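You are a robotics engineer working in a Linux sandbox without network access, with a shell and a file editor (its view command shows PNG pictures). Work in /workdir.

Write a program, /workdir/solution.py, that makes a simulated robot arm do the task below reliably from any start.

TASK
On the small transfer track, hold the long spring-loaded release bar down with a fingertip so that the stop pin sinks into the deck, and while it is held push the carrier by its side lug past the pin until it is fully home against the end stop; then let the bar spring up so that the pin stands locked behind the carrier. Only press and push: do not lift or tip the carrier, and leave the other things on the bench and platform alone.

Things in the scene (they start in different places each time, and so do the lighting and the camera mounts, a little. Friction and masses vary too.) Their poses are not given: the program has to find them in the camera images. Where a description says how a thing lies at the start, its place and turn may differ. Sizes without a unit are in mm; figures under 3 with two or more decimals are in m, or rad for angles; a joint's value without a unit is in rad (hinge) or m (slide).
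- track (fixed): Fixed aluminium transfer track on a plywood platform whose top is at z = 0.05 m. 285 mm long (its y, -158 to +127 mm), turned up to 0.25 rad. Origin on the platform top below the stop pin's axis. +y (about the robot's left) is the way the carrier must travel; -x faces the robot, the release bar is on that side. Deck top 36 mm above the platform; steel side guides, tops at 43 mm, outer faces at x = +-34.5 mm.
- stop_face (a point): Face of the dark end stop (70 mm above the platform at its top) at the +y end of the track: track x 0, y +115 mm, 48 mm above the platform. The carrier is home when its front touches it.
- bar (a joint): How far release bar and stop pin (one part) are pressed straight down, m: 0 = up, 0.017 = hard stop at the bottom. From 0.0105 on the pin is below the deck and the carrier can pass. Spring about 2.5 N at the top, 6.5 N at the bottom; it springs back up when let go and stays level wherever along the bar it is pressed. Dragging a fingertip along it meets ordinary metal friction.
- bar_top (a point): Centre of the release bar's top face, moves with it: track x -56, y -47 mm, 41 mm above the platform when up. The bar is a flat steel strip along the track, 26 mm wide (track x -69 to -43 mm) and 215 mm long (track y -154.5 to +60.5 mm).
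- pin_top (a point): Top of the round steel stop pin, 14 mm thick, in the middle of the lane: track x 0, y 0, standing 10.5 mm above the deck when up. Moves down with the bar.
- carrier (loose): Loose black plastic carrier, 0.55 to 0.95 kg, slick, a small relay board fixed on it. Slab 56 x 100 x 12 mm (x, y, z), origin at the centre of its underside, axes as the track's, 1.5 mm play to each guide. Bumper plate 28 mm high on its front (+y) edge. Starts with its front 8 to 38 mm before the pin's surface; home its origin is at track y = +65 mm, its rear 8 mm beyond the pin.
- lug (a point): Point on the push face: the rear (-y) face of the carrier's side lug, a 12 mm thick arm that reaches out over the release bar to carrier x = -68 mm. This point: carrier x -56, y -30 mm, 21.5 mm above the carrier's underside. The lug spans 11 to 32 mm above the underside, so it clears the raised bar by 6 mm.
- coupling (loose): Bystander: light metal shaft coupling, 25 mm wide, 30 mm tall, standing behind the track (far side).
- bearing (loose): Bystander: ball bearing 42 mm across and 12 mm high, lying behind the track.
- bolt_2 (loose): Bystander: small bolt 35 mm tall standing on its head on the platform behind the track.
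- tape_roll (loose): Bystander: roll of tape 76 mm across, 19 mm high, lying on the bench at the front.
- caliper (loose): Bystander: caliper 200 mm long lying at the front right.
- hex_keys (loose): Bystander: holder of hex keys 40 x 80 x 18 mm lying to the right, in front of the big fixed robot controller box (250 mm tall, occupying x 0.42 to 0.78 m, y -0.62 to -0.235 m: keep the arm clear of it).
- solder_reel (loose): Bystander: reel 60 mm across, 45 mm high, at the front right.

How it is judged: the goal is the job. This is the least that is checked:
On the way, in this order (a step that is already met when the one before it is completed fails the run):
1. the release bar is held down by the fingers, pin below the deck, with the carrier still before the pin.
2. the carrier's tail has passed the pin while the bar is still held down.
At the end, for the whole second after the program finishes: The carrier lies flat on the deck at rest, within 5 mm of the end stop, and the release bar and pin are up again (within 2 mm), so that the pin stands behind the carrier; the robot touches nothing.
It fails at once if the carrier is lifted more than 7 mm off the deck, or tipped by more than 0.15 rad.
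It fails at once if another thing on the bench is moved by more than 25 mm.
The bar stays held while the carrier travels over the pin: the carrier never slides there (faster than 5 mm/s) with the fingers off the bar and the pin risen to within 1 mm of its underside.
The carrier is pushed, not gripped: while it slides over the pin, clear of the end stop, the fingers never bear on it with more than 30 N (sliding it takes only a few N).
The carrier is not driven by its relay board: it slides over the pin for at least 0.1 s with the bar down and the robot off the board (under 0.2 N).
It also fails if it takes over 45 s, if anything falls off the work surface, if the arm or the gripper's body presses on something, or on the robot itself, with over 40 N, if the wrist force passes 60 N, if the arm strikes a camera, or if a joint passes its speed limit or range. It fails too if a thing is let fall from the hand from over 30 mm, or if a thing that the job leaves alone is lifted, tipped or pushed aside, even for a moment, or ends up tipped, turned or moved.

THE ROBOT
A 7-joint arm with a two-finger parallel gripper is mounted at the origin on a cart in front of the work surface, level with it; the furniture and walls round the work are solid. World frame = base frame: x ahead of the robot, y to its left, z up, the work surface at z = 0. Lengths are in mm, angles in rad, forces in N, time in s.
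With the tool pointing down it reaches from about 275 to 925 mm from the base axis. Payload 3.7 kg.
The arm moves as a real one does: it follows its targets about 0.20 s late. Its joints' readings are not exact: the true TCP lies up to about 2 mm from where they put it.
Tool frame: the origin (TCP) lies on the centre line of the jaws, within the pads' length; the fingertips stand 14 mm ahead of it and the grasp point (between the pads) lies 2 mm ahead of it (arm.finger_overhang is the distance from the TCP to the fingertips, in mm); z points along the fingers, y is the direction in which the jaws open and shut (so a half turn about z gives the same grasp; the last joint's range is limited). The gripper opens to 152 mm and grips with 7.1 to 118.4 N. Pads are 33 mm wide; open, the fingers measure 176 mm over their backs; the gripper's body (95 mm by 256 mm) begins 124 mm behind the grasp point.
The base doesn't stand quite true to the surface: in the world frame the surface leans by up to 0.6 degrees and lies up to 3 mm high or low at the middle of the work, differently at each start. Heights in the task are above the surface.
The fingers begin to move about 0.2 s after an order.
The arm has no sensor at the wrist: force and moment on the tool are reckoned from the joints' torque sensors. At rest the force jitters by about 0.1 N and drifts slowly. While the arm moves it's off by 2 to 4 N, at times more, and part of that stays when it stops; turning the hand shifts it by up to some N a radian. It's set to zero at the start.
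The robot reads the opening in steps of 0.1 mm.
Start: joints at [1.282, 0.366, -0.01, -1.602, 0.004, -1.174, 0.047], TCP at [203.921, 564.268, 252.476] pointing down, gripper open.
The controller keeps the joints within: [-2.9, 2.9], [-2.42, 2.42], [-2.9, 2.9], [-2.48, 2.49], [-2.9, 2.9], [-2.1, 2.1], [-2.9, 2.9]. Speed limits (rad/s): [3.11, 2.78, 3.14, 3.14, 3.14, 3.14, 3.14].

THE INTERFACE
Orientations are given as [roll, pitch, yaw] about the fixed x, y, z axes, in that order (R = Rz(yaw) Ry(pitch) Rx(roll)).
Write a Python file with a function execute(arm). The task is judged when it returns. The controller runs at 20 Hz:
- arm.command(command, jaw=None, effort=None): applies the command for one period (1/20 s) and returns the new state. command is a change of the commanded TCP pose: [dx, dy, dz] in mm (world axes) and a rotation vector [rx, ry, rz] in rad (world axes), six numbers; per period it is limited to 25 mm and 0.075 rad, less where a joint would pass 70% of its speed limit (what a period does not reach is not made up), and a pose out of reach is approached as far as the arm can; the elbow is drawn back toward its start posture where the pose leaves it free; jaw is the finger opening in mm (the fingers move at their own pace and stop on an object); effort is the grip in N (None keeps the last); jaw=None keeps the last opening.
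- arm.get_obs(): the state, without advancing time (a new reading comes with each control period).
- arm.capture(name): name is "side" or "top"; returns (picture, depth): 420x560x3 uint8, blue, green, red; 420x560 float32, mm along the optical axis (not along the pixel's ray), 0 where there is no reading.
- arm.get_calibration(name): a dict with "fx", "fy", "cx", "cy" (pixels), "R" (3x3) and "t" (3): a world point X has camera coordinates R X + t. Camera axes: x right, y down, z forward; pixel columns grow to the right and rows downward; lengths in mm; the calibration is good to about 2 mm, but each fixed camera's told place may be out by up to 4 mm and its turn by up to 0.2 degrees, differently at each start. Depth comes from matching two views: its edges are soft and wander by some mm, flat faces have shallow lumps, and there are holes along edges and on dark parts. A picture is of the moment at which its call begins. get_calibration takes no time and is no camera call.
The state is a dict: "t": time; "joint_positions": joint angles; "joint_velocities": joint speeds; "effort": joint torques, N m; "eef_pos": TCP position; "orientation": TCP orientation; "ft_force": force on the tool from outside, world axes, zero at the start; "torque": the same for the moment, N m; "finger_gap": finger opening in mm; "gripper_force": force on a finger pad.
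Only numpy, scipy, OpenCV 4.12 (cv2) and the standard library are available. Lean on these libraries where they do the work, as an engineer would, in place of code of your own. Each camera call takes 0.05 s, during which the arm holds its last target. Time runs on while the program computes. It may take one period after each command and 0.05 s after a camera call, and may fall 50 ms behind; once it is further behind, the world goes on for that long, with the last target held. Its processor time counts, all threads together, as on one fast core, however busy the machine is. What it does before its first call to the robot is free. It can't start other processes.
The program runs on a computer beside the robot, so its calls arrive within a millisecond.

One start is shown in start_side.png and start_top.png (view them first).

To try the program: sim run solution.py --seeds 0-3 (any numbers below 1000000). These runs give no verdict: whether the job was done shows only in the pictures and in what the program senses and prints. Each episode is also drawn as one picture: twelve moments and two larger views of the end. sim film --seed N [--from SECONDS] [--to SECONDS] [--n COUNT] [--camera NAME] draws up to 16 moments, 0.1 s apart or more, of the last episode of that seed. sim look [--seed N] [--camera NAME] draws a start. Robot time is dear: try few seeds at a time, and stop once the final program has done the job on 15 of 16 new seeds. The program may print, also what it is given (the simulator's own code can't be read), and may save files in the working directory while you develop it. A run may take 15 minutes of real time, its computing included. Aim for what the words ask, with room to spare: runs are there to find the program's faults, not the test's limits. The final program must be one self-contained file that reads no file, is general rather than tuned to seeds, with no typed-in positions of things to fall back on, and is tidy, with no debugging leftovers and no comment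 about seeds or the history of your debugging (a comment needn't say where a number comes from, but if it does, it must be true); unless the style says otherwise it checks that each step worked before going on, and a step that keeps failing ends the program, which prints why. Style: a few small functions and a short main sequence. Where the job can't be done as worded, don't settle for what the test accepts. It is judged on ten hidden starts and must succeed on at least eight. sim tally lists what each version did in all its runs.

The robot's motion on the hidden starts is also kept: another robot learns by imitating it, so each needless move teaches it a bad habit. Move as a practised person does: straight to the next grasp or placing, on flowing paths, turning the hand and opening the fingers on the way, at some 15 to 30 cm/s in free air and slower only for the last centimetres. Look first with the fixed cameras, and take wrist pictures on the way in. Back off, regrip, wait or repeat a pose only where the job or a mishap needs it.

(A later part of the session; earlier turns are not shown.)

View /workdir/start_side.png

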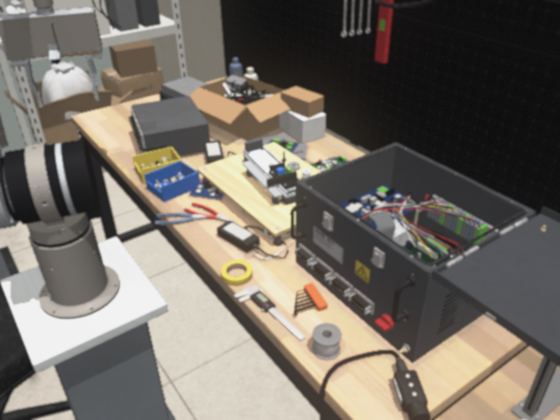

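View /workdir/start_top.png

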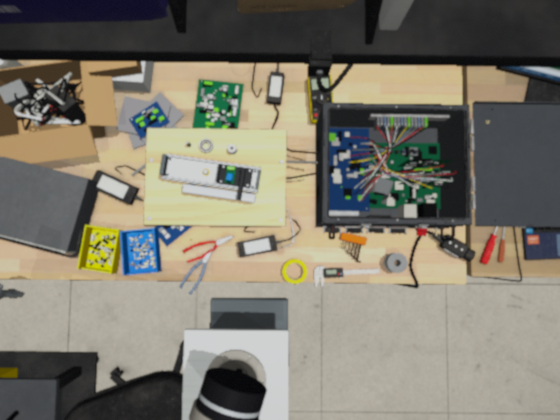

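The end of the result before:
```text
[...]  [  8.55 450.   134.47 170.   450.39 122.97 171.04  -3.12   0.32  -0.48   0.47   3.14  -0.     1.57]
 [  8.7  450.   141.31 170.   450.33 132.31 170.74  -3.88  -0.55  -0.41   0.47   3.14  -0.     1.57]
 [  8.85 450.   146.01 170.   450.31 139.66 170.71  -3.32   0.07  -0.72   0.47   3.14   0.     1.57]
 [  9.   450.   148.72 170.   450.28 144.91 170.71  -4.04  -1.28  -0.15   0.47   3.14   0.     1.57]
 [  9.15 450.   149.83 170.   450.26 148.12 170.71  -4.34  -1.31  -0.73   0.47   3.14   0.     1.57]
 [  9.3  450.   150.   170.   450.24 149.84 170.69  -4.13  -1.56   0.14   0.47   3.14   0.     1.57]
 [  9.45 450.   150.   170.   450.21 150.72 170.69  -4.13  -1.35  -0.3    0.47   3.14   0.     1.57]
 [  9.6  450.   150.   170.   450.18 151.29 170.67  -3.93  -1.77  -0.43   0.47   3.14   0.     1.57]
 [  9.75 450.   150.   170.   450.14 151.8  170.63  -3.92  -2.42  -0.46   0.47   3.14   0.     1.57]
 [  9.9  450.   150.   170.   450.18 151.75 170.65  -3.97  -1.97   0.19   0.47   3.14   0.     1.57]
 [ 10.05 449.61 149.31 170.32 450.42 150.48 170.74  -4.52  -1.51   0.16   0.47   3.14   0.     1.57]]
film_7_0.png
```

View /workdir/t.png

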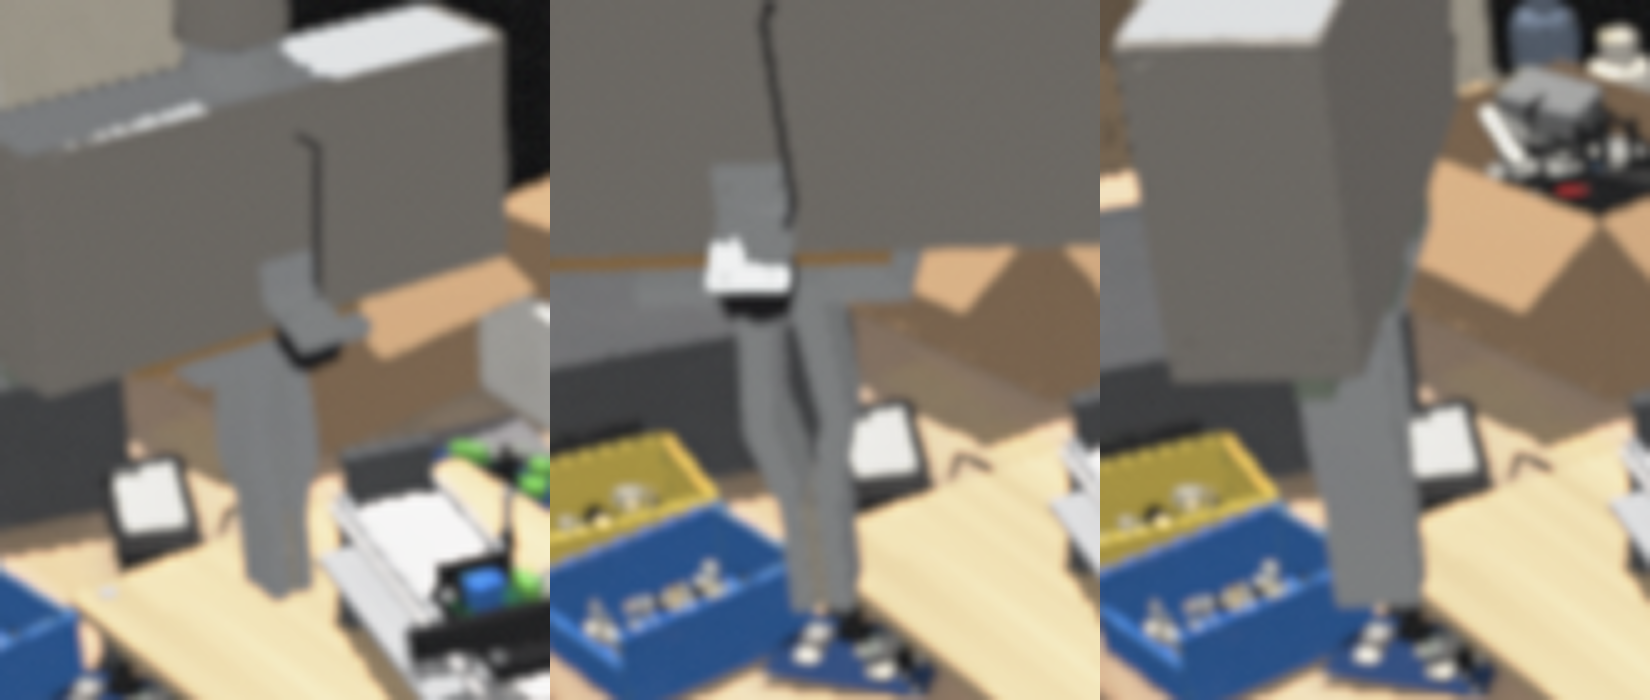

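```bash
cd /workdir; cat > per.py <<'E'
import numpy as np, cv2
from scipy.optimize import least_squares
from scipy.special import expit
TRACK=[(-34.5,34.5,-158,127,36),(-34.5,-29.5,-158,115,43),(29.5,34.5,-158,115,43),(-69,-43,-154.5,60.5,41),(-30,30,115,127,70)]
CARRIER=[(-28,28,-50,50,48),(-28,28,46,50,64),(-68,28,-30,-18,68),(-18,22,5,30,60)]
def cloud(dep,c):
    v,u=np.nonzero(dep);d=dep[v,u]
    P=np.c_[(u-c['cx'])/c['fx']*d,(v-c['cy'])/c['fy']*d,d]
    return (P-c['t'])@c['R']
def model(x,y,cy,soft=1.6):
    h=np.zeros_like(x)
    for boxes,yy in((TRACK,y),(CARRIER,y-cy)):
        for x0,x1,y0,y1,top in boxes:
            w=(expit((x-x0)/soft)-expit((x-x1)/soft))*(expit((yy-y0)/soft)-expit((yy-y1)/soft))
            h+=w*(top-h)
    return h
def local(P,x,y,a):
    dx,dy=P[:,0]-x,P[:,1]-y
    return np.cos(a)*dx+np.sin(a)*dy,-np.sin(a)*dx+np.cos(a)*dy
def coarse(P):
    C=4.;P=P[(P[:,0]>275)&(P[:,0]<925)&(abs(P[:,1])<450)]
    lo=P[:,:2].min(0);ij=((P[:,:2]-lo)/C).astype(int);sh=ij.max(0)+1
    k=np.ravel_multi_index(ij.T,sh);n=np.bincount(k,minlength=sh.prod())
    H=(np.bincount(k,np.clip(P[:,2]-50,-30,100),sh.prod())/np.maximum(n,1)).reshape(sh).astype('f4')
    gx,gy=np.mgrid[-100:101:C,-180:181:C];best=[]
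    for a in np.arange(-.3,.301,.05):
        x,y=local(np.c_[gx.ravel(),gy.ravel()],0,0,a)
        T=model(x,y,-80).reshape(gx.shape).astype('f4');M=((x>-85)&(x<50)&(y>-170)&(y<140)).reshape(gx.shape).astype('f4')
        r=cv2.matchTemplate(H,T,cv2.TM_SQDIFF,mask=M)/M.sum();i=np.unravel_index(r.argmin(),r.shape)
        best.append((r[i],*(lo+(np.array(i)+.5)*C+[100,180]),a))
    return min(best)
def fit(P,p0):
    x,y=local(P,*p0);Q=P[(x>-95)&(x<55)&(y>-175)&(y<145)&(P[:,2]>30)&(P[:,2]<140)]
    def res(p):
        x,y=local(Q,*p[:3]);return 50+p[4]+p[5]*x+p[6]*y+model(x,y,p[3])-Q[:,2]
    best=None
    r=least_squares(res,[*p0,-80,0,0,0],loss='soft_l1',f_scale=3,x_scale=[1,1,.01,1,1,.01,.01],ftol=1e-4)
    return r.x,np.median(abs(r.fun)),r.nfev
if __name__=="__main__":
    import pickle,glob,time
    np.set_printoptions(precision=3,suppress=True,linewidth=160);out=[]
    for f in sorted(glob.glob('data/g*')):
        d=pickle.load(open(f,'rb'));print(f)
        for n,k in(('top',0),('top',1),('side',0)):
            t=time.time();P=cloud(d[n][k][1],d[n+'_cal'])
            if n=='top':b=coarse(P)
            r=fit(P,b[1:]);print(n,round(b[0]**.5,1),*r,round(time.time()-t,2))
            if k==0 and n=='top':p=r[0]
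        row=[]
        for n in('top','side'):
            c=d[n+'_cal'];S=6;im=cv2.resize(d[n][0][0],None,fx=S,fy=S,interpolation=cv2.INTER_CUBIC)
            def px(x,y,z):
                X=np.array([p[0]+np.cos(p[2])*x-np.sin(p[2])*y,p[1]+np.sin(p[2])*x+np.cos(p[2])*y,50+z+p[4]]);q=c['R']@X+c['t']
                return (np.array([q[0]/q[2]*c['fx']+c['cx'],q[1]/q[2]*c['fy']+c['cy']])+.5)*S-.5
            for bs,o in((TRACK+[(-7,7,-7,7,46)],0),(CARRIER[:3],p[3])):
                for x0,x1,y0,y1,z in bs:cv2.polylines(im,[np.int32([px(x0,y0+o,z),px(x1,y0+o,z),px(x1,y1+o,z),px(x0,y1+o,z)])],True,(0,0,255),1)
            u,v=px(-15,-15,40).astype(int);row.append(im[v-200:v+200,u-380:u+380])
        out.append(np.hstack(row))
    cv2.imwrite('t.png',np.vstack(out[:5]))
E
python3 per.py
```

View /workdir/t.png

```text
data/g0_-10258.pkl
top 14.7 [629.567  89.007  -0.241 -70.495  11.213   0.013   0.01 ] 2.8092761838905957 9 0.16
top 15.0 [628.743  88.215  -0.245 -68.817  11.271   0.017   0.009] 2.875240779977265 8 0.17
side 15.0 [626.989  87.515  -0.271 -72.234   6.459   0.062   0.018] 5.4154994515931065 16 0.14
data/g1_-9787.pkl
top 13.3 [557.097 110.928  -0.198 -75.029   7.213   0.016   0.009] 3.08946419924537 7 0.15
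top 13.2 [556.545 111.483  -0.198 -74.631   7.255   0.017   0.008] 3.169945258594609 6 0.14
side 13.2 [556.738 114.979  -0.212 -74.943   4.827   0.04    0.019] 5.686608399864486 10 0.1
data/g2_-11106.pkl
top 8.6 [588.934  87.813   0.241 -83.467   0.555   0.005   0.004] 2.8320872014754457 5 0.2
top 8.8 [589.139  88.045   0.238 -83.723   0.515   0.004   0.002] 2.8425419505839784 5 0.13
side 8.8 [592.573  82.016   0.222 -83.331  -3.432   0.028   0.007] 4.76494879294151 8 0.09
data/g3_-10520.pkl
top 12.0 [538.702 119.188   0.03  -81.252   1.296   0.036   0.006] 3.1163785031519495 5 0.12
top 11.8 [538.044 119.53    0.025 -81.653   1.56    0.04    0.004] 3.1686718715138227 5 0.13
side 11.8 [541.801 123.734   0.049 -79.692  -3.826   0.112  -0.014] 6.381975552609369 15 0.13
data/g4_-10644.pkl
top 9.2 [588.428  47.142  -0.105 -82.116   1.353   0.012   0.013] 2.9822249231966893 5 0.13
top 9.3 [587.966  47.478  -0.099 -82.388   1.346   0.009   0.014] 2.9451796895849185 5 0.17
side 9.3 [587.301  51.185  -0.095 -86.931   6.308   0.068   0.012] 4.513097508274342 9 0.17
data/g5_-10658.pkl
top 10.5 [545.34   95.466  -0.207 -86.101  -1.752   0.007  -0.006] 2.870931787829562 5 0.17
top 10.0 [545.39   94.406  -0.208 -84.149  -1.993   0.009  -0.005] 2.8916286371859705 6 0.15
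side 10.0 [547.61   92.466  -0.207 -87.088   4.945   0.056   0.009] 5.151969159586159 19 0.17
```

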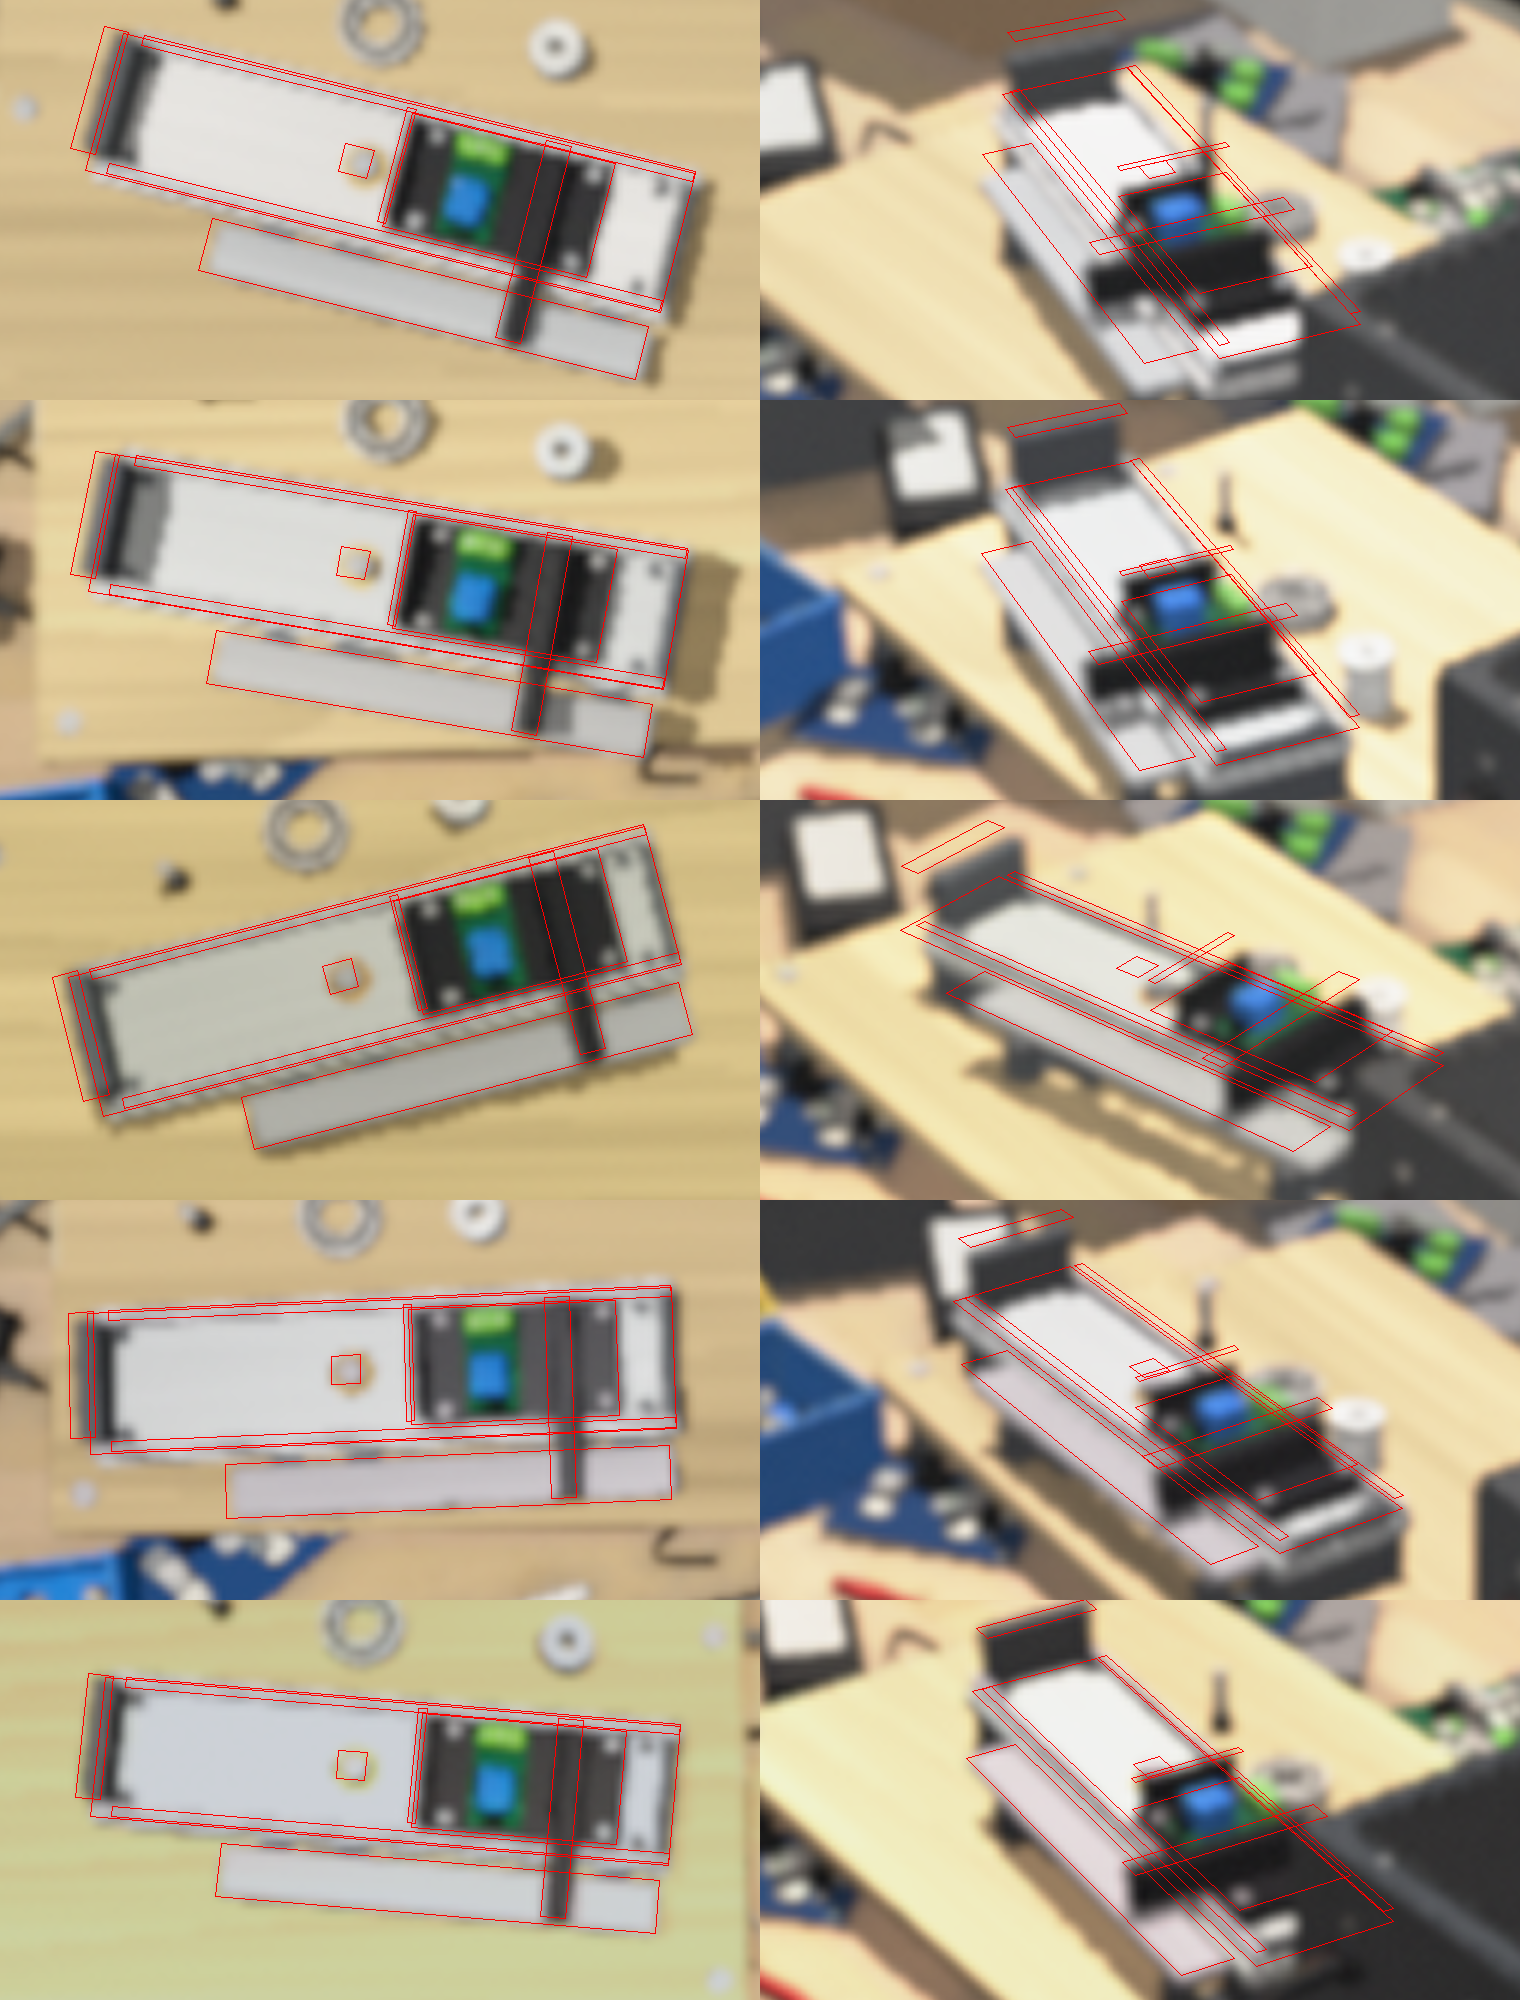

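```bash
cd /workdir; (sed '/^if __name__/,$d' per.py; cat <<'E'
import pickle
def execute(arm):
    c=arm.get_calibration('top');P=cloud(arm.capture('top')[1],c);p=fit(P,coarse(P)[1:])[0]
    eye=-c['R'].T@c['t'];P=eye+(P-eye)*(eye[2]-50)/(eye[2]-50-p[4]);p=fit(P,p[:3])[0];print(p)
    ex=np.array([np.cos(p[2]),np.sin(p[2]),0]);ey=np.array([-ex[1],ex[0],0]);O=np.array([p[0],p[1],50+14]);Z=np.array([0,0,1.])
    o=arm.get_obs();T=o['eef_pos'].copy();Y=o['orientation'][2];log=[];R=np.array([ex,ey,Z]);ph=0
    def step(q,y=None):
        nonlocal T,Y,o
        y=Y if y is None else y
        o=arm.command([*(q-T),0,0,y-Y],jaw=0,effort=40);T,Y=q,y
        log.append([ph,o['t'],*R@(T-O),*R@(o['eef_pos']-O),*R@o['ft_force']]);return R@o['ft_force']
    G=O-59*ex+(p[3]-30-14-16.5)*ey+52*Z
    A=T.copy();y0=Y;B=np.array([A,A+(G-A)*[.5,.5,0],G+190*Z,G])
    for i in range(1,81):
        s=i/80;s=s**3*(10-15*s+6*s*s)
        step(np.array([(1-s)**3,3*s*(1-s)**2,3*s*s*(1-s),s**3])@B,y0+(np.pi/2+p[2]-y0)*min(1,s*1.3))
    ph=1
    for i in range(8):f0=step(T-.6*Z)
    while (T-O)[2]>12:
        f=step(T-.6*Z)
        if f[2]-f0[2]>14:break
    ph=2
    zb=o['eef_pos'][2];T0=T.copy()
    for i in range(10):step(T0+(zb+2-T0[2])*min(1,(i+1)/3)*Z)
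    ph=3;f0=R@o['ft_force']
    while (T-O)@ey<35-16.5+12:
        left=35-16.5-(T-O)@ey
        f=step(T+ey*np.clip(left*.12,.6,3))
        if f[1]-f0[1]<-22:break
    ph=4
    for i in range(8):step(T-ey*1)
    for i in range(25):step(T+Z*3)
    for i in range(8):step(T)
    np.set_printoptions(precision=1,suppress=True,linewidth=160,threshold=99999)
    print(np.array(log)[60:])
E
) > exp.py; sim run exp.py --seeds 0
```

```text
seed 0: ran (10.94 s, 0.19 s of it while the program computed)
  peaks (forces smoothed over 0.04 s; joint_speed as a share of its limit): {'wrist_N': 49.91, 'joint_speed': 0.3}
  printed:
    [ 6.31046763e+02  9.05169573e+01 -2.40270519e-01 -7.09306908e+01
      3.84899477e-01  1.58883032e-02  7.79112392e-03]
    [[   0.     3.3  -64.6 -125.6   97.9  -76.4 -120.9  124.4   -2.5   -0.     1. ]
     [   0.     3.3  -63.3 -127.    92.6  -72.2 -122.3  118.4   -2.8   -0.1    0.1]
     [   0.     3.4  -62.2 -128.1   87.5  -68.2 -123.3  112.5   -2.9   -0.4    0.2]
     [   0.     3.4  -61.3 -129.    82.6  -64.4 -124.1  107.    -3.6   -0.3   -0.1]
     [   0.     3.5  -60.6 -129.7   78.1  -61.3 -124.9  101.4   -3.4    1.3    1.2]
     [   0.     3.5  -60.1 -130.2   73.9  -60.1 -125.9   95.6   -2.6    1.5    0. ]
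     [   0.     3.6  -59.8 -130.6   70.1  -59.7 -127.    89.8   -2.2    1.5   -0.6]
     [   0.     3.6  -59.5 -130.9   66.7  -59.6 -128.    84.4   -1.5   -0.7   -1.9]
     [   0.     3.7  -59.3 -131.1   63.6  -59.5 -128.7   79.6   -2.4    0.3   -1. ]
     [   0.     3.7  -59.2 -131.2   61.   -59.3 -129.3   75.3   -2.4    0.7   -1.4]
     [   0.     3.8  -59.1 -131.3   58.7  -59.2 -129.7   71.4   -1.7   -0.3   -0.5]
     [   0.     3.8  -59.1 -131.4   56.8  -59.1 -130.    67.9   -1.8   -0.7   -0.1]
     [   0.     3.9  -59.  -131.4   55.3  -59.  -130.1   64.8   -1.5   -0.5    0.1]
     [   0.     3.9  -59.  -131.4   54.1  -59.  -130.1   62.2   -2.7    0.1   -0. ]
     [   0.     4.   -59.  -131.4   53.3  -59.1 -130.    59.9   -2.9    0.3    0.9]
     [   0.     4.   -59.  -131.4   52.7  -59.1 -129.8   58.1   -2.8    1.     0.5]
     [   0.     4.1  -59.  -131.4   52.3  -59.2 -129.6   56.5   -2.7    1.4    0.3]
     [   0.     4.1  -59.  -131.4   52.1  -59.2 -129.4   55.3   -2.1    0.8    0.5]
     [   0.     4.2  -59.  -131.4   52.   -59.3 -129.    54.4   -2.3    1.1    0.2]
     [   0.     4.2  -59.  -131.4   52.   -59.3 -129.1   53.8   -1.5    1.     0.5]
     [   1.     4.3  -59.  -131.4   51.4  -59.2 -129.6   53.4   -1.4    1.2    0.1]
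     [   1.     4.3  -59.  -131.4   50.8  -59.1 -129.9   53.    -1.9    1.1   -0.6]
     [   1.     4.4  -59.  -131.4   50.2  -59.  -130.1   52.6   -2.     0.9   -0.9]
     [   1.     4.4  -59.  -131.4   49.6  -59.  -130.3   52.2   -1.8    1.    -0.9]
     [   1.     4.5  -59.  -131.4   49.   -59.  -130.5   51.7   -1.6    1.    -0.3]
     [   1.     4.5  -59.  -131.4   48.4  -58.9 -130.6   51.3   -1.7    0.8    0. ]
     [   1.     4.6  -59.  -131.4   47.8  -58.9 -130.6   50.8   -1.8    0.7   -0.2]
     [   1.     4.6  -59.  -131.4   47.2  -58.8 -130.7   50.4   -2.1    0.4   -0.2]
     [   1.     4.7  -59.  -131.4   46.6  -58.8 -130.7   49.9   -2.3    0.7    0. ]
     [   1.     4.7  -59.  -131.4   46.   -58.7 -130.8   49.5   -2.2    0.5   -0. ]
     [   1.     4.8  -59.  -131.4   45.4  -58.7 -130.8   49.    -2.4    0.4    0.3]
     [   1.     4.8  -59.  -131.4   44.8  -58.7 -130.8   48.2   -2.     0.4    0.3]
     [   1.     4.9  -59.  -131.4   44.2  -58.8 -130.9   47.4   -2.1    0.6   -0.3]
     [   1.     4.9  -59.  -131.4   43.6  -58.9 -130.9   46.6   -2.4    0.7   -0.6]
     [   1.     5.   -59.  -131.4   43.   -58.9 -131.    45.8   -2.4    0.3   -0.6]
     [   1.     5.   -59.  -131.4   42.4  -58.9 -131.    45.2   -2.2    0.2   -0.3]
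     [   1.     5.1  -59.  -131.4   41.8  -58.9 -131.    44.6   -2.2    0.1   -0.3]
     [   1.     5.1  -59.  -131.4   41.2  -58.9 -131.    44.1   -2.3   -0.3   -0.5]
     [   1.     5.2  -59.  -131.4   40.6  -58.9 -131.    43.5   -2.7   -0.9    0.5]
     [   1.     5.2  -59.  -131.4   40.   -58.9 -131.    43.    -3.    -0.3    3.3]
     [   1.     5.3  -59.  -131.4   39.4  -58.9 -131.    42.5   -3.    -0.5    3.5]
     [   1.     5.3  -59.  -131.4   38.8  -58.9 -131.    41.9   -3.3   -0.1    3.1]
     [   1.     5.4  -59.  -131.4   38.2  -58.9 -131.    41.3   -3.     0.     3.6]
     [   1.     5.4  -59.  -131.4   37.6  -58.9 -131.    40.7   -2.9   -0.8    3.9]
     [   1.     5.5  -59.  -131.4   37.   -58.9 -131.    40.1   -2.8   -0.6    3.8]
     [   1.     5.5  -59.  -131.4   36.4  -58.9 -131.    39.5   -2.7   -0.7    3.6]
     [   1.     5.6  -59.  -131.4   35.8  -58.9 -131.    38.9   -3.2   -0.6    3.9]
     [   1.     5.6  -59.  -131.4   35.2  -58.9 -131.    38.2   -3.3   -0.3    3.9]
     [   1.     5.7  -59.  -131.4   34.6  -58.9 -131.    37.7   -3.    -0.9    4. ]
     [   1.     5.7  -59.  -131.4   34.   -58.9 -131.    37.    -2.5   -0.6    4.6]
     [   1.     5.8  -59.  -131.4   33.4  -58.9 -131.    36.4   -2.7   -0.2    4.4]
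     [   1.     5.8  -59.  -131.4   32.8  -58.9 -131.    35.8   -2.7    0.2    4.5]
     [   1.     5.9  -59.  -131.4   32.2  -58.9 -130.9   35.2   -2.5    0.1    4.5]
     [   1.     5.9  -59.  -131.4   31.6  -58.9 -131.    34.6   -2.4   -0.3    4.6]
     [   1.     6.   -59.  -131.4   31.   -58.9 -131.    34.    -2.6    0.3    5.1]
     [   1.     6.   -59.  -131.4   30.4  -58.9 -131.    33.4   -2.9    0.3    5.1]
     [   1.     6.1  -59.  -131.4   29.8  -58.9 -130.9   32.8   -2.9    0.9    4.3]
     [   1.     6.1  -59.  -131.4   29.2  -58.9 -131.    32.2   -2.9    0.8    4.8]
     [   1.     6.2  -59.  -131.4   28.6  -58.9 -131.    31.6   -2.6    0.7    5. ]
     [   1.     6.2  -59.  -131.4   28.   -58.9 -131.    31.1   -2.6    0.5    4.8]
     [   1.     6.3  -59.  -131.4   27.4  -58.9 -130.9   30.5   -2.5    0.8    5. ]
     [   1.     6.3  -59.  -131.4   26.8  -58.9 -131.    29.9   -2.4    1.3    5.2]
     [   1.     6.4  -59.  -131.4   26.2  -58.9 -130.9   29.3   -2.2    0.9    5.7]
     [   1.     6.4  -59.  -131.4   25.6  -58.9 -130.9   28.7   -2.5    1.     6. ]
     [   1.     6.5  -59.  -131.4   25.   -58.9 -130.9   28.1   -2.7    1.     6.5]
     [   1.     6.5  -59.  -131.4   24.4  -58.9 -130.9   27.5   -2.8    0.8    6.6]
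     [   1.     6.6  -59.  -131.4   23.8  -58.9 -130.9   26.9   -3.     1.     6.8]
     [   1.     6.6  -59.  -131.4   23.2  -58.9 -130.9   26.3   -3.2    1.1    7. ]
     [   1.     6.7  -59.  -131.4   22.6  -58.9 -131.    25.9   -4.9    2.    20.3]
     [   2.     6.7  -59.  -131.4   24.4  -58.9 -131.    25.8   -7.1    2.2   28.3]
     [   2.     6.8  -59.  -131.4   26.1  -58.9 -131.    25.7   -8.8    2.1   31.2]
     [   2.     6.8  -59.  -131.4   27.9  -58.9 -131.    25.7  -10.5    2.1   33.6]
     [   2.     6.9  -59.  -131.4   27.9  -58.8 -131.    25.6  -12.     2.3   36.1]
     [   2.     6.9  -59.  -131.4   27.9  -58.8 -131.    25.6  -13.6    2.4   38.1]
     [   2.     7.   -59.  -131.4   27.9  -58.8 -131.    25.6  -13.1    2.7   38.9]
     [   2.     7.   -59.  -131.4   27.9  -58.8 -131.    25.6  -12.3    2.8   39.9]
     [   2.     7.1  -59.  -131.4   27.9  -58.8 -131.    25.6  -12.1    3.    41.1]
     [   2.     7.1  -59.  -131.4   27.9  -58.8 -131.    25.5  -12.     3.2   42.8]
     [   2.     7.2  -59.  -131.4   27.9  -58.8 -131.    25.5  -11.9    3.4   44.4]
     [   3.     7.2  -59.  -128.4   27.9  -58.8 -131.    25.5  -12.     3.6   45.9]
     [   3.     7.3  -59.  -125.4   27.9  -58.8 -131.    25.5  -12.     2.    47.2]
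     [   3.     7.3  -59.  -122.4   27.9  -58.8 -131.    25.5  -11.6    0.5   47.6]
     [   3.     7.4  -59.  -119.4   27.9  -58.9 -131.    25.5  -11.1   -0.9   48.2]
     [   3.     7.4  -59.  -116.4   27.9  -58.9 -131.    25.5  -10.4   -2.9   48.5]
     [   3.     7.5  -59.  -113.4   27.9  -59.  -130.8   25.5   -8.7   -8.1   47.7]
     [   3.     7.5  -59.  -110.4   27.9  -59.1 -130.7   25.6   -6.6  -14.4   44.2]
     [   3.     7.6  -59.  -107.4   27.9  -59.1 -130.5   25.7   -4.2  -22.5   39.7]
     [   4.     7.6  -59.  -108.4   27.9  -59.1 -130.3   25.8   -1.5  -31.    35. ]
     [   4.     7.7  -59.  -109.4   27.9  -59.2 -129.3   25.9    0.7  -27.5   31.5]
     [   4.     7.7  -59.  -110.4   27.9  -59.3 -128.3   25.9    2.3  -26.3   30. ]
     [   4.     7.8  -59.  -111.4   27.9  -59.4 -127.9   25.9    2.8  -26.1   29.4]
     [   4.     7.8  -59.  -112.4   27.9  -59.4 -127.8   25.9    2.3  -28.3   30.9]
     [   4.     7.9  -59.  -113.4   27.9  -59.4 -127.8   25.9    1.7  -29.    31.7]
     [   4.     7.9  -59.  -114.4   27.9  -59.4 -127.8   25.9    1.2  -29.6   32. ]
     [   4.     8.   -59.  -115.4   27.9  -59.4 -127.8   25.9    0.7  -30.4   32.5]
     [   4.     8.   -59.  -115.4   30.9  -59.3 -127.7   25.9    0.4  -30.7   33.1]
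     [   4.     8.1  -59.  -115.4   33.9  -59.3 -127.7   25.9   -0.   -30.9   33.5]
     [   4.     8.1  -59.  -115.4   36.9  -59.4 -127.7   25.9    4.   -30.    31.4]
     [   4.     8.2  -59.  -115.4   39.9  -59.5 -127.5   26.     6.9  -21.2   22.6]
     [   4.     8.2  -59.  -115.4   42.9  -60.3 -125.4   26.5    1.5   -4.     4.3]
     [   4.     8.3  -59.  -115.4   45.9  -61.5 -123.4   27.6    1.    -4.1    4.6]
     [   4.     8.3  -59.  -115.4   48.9  -62.2 -122.1   29.6    0.7   -4.9    5. ]
     [   4.     8.4  -59.  -115.4   51.9  -62.5 -121.5   32.1   -0.2   -4.2    3.5]
     [   4.     8.4  -59.  -115.4   54.9  -62.7 -121.1   35.2   -0.6   -3.5    2.1]
     [   4.     8.5  -59.  -115.4   57.9  -62.8 -120.7   39.    -0.9   -2.7    1.2]
     [   4.     8.5  -59.  -115.4   60.9  -62.6 -120.    43.2   -2.5   -0.6   -0. ]
     [   4.     8.6  -59.  -115.4   63.9  -61.7 -119.1   47.6   -1.9    0.    -2.6]
     [   4.     8.6  -59.  -115.4   66.9  -60.7 -118.2   52.    -2.3   -0.5   -1.8]
     [   4.     8.7  -59.  -115.4   69.9  -60.1 -117.6   56.2   -2.3   -0.7   -2.1]
     [   4.     8.7  -59.  -115.4   72.9  -59.6 -117.2   60.1   -1.7   -0.1   -2.2]
     [   4.     8.8  -59.  -115.4   75.9  -59.4 -116.8   63.7   -1.4   -0.5   -2.3]
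     [   4.     8.8  -59.  -115.4   78.9  -59.2 -116.4   67.2   -1.9    0.    -2. ]
     [   4.     8.9  -59.  -115.4   81.9  -59.1 -116.    70.4   -2.2    0.7   -2.1]
     [   4.     8.9  -59.  -115.4   84.9  -59.  -115.6   73.6   -2.5   -0.5   -1.7]
     [   4.     9.   -59.  -115.4   87.9  -59.  -115.2   76.8   -1.9   -0.9   -1.1]
     [   4.     9.   -59.  -115.4   90.9  -59.  -114.8   79.8   -2.6   -1.5   -2.2]
     [   4.     9.1  -59.  -115.4   93.9  -59.1 -114.4   82.9   -2.9   -1.4   -2. ]
     [   4.     9.1  -59.  -115.4   96.9  -59.2 -114.1   85.9   -2.1   -0.8   -2.2]
     [   4.     9.2  -59.  -115.4   99.9  -59.2 -114.    88.9   -1.7   -1.    -1.1]
     [   4.     9.2  -59.  -115.4  102.9  -59.1 -114.3   92.    -2.4   -0.3   -1. ]
     [   4.     9.3  -59.  -115.4  102.9  -59.1 -114.4   95.    -1.2   -0.3   -0.8]
     [   4.     9.3  -59.  -115.4  102.9  -59.  -114.4   97.9   -0.8    0.7   -0.6]
     [   4.     9.4  -59.  -115.4  102.9  -58.8 -114.3  100.3   -1.3    0.8   -1.6]
     [   4.     9.4  -59.  -115.4  102.9  -58.7 -114.2  101.8   -2.2    0.2   -1.6]
     [   4.     9.5  -59.  -115.4  102.9  -58.8 -114.2  102.7   -1.2   -0.2   -2.3]
     [   4.     9.5  -59.  -115.4  102.9  -58.9 -114.1  103.1   -1.    -0.4   -2.5]
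     [   4.     9.6  -59.  -115.4  102.9  -59.1 -114.   103.2   -1.3   -0.4   -2.3]
     [   4.     9.6  -59.  -115.4  102.9  -59.2 -113.8  103.2   -1.1   -0.8   -2.3]]
seed 0 drawn, picture: /workdir/pics/film_8_0.png
1 run
```

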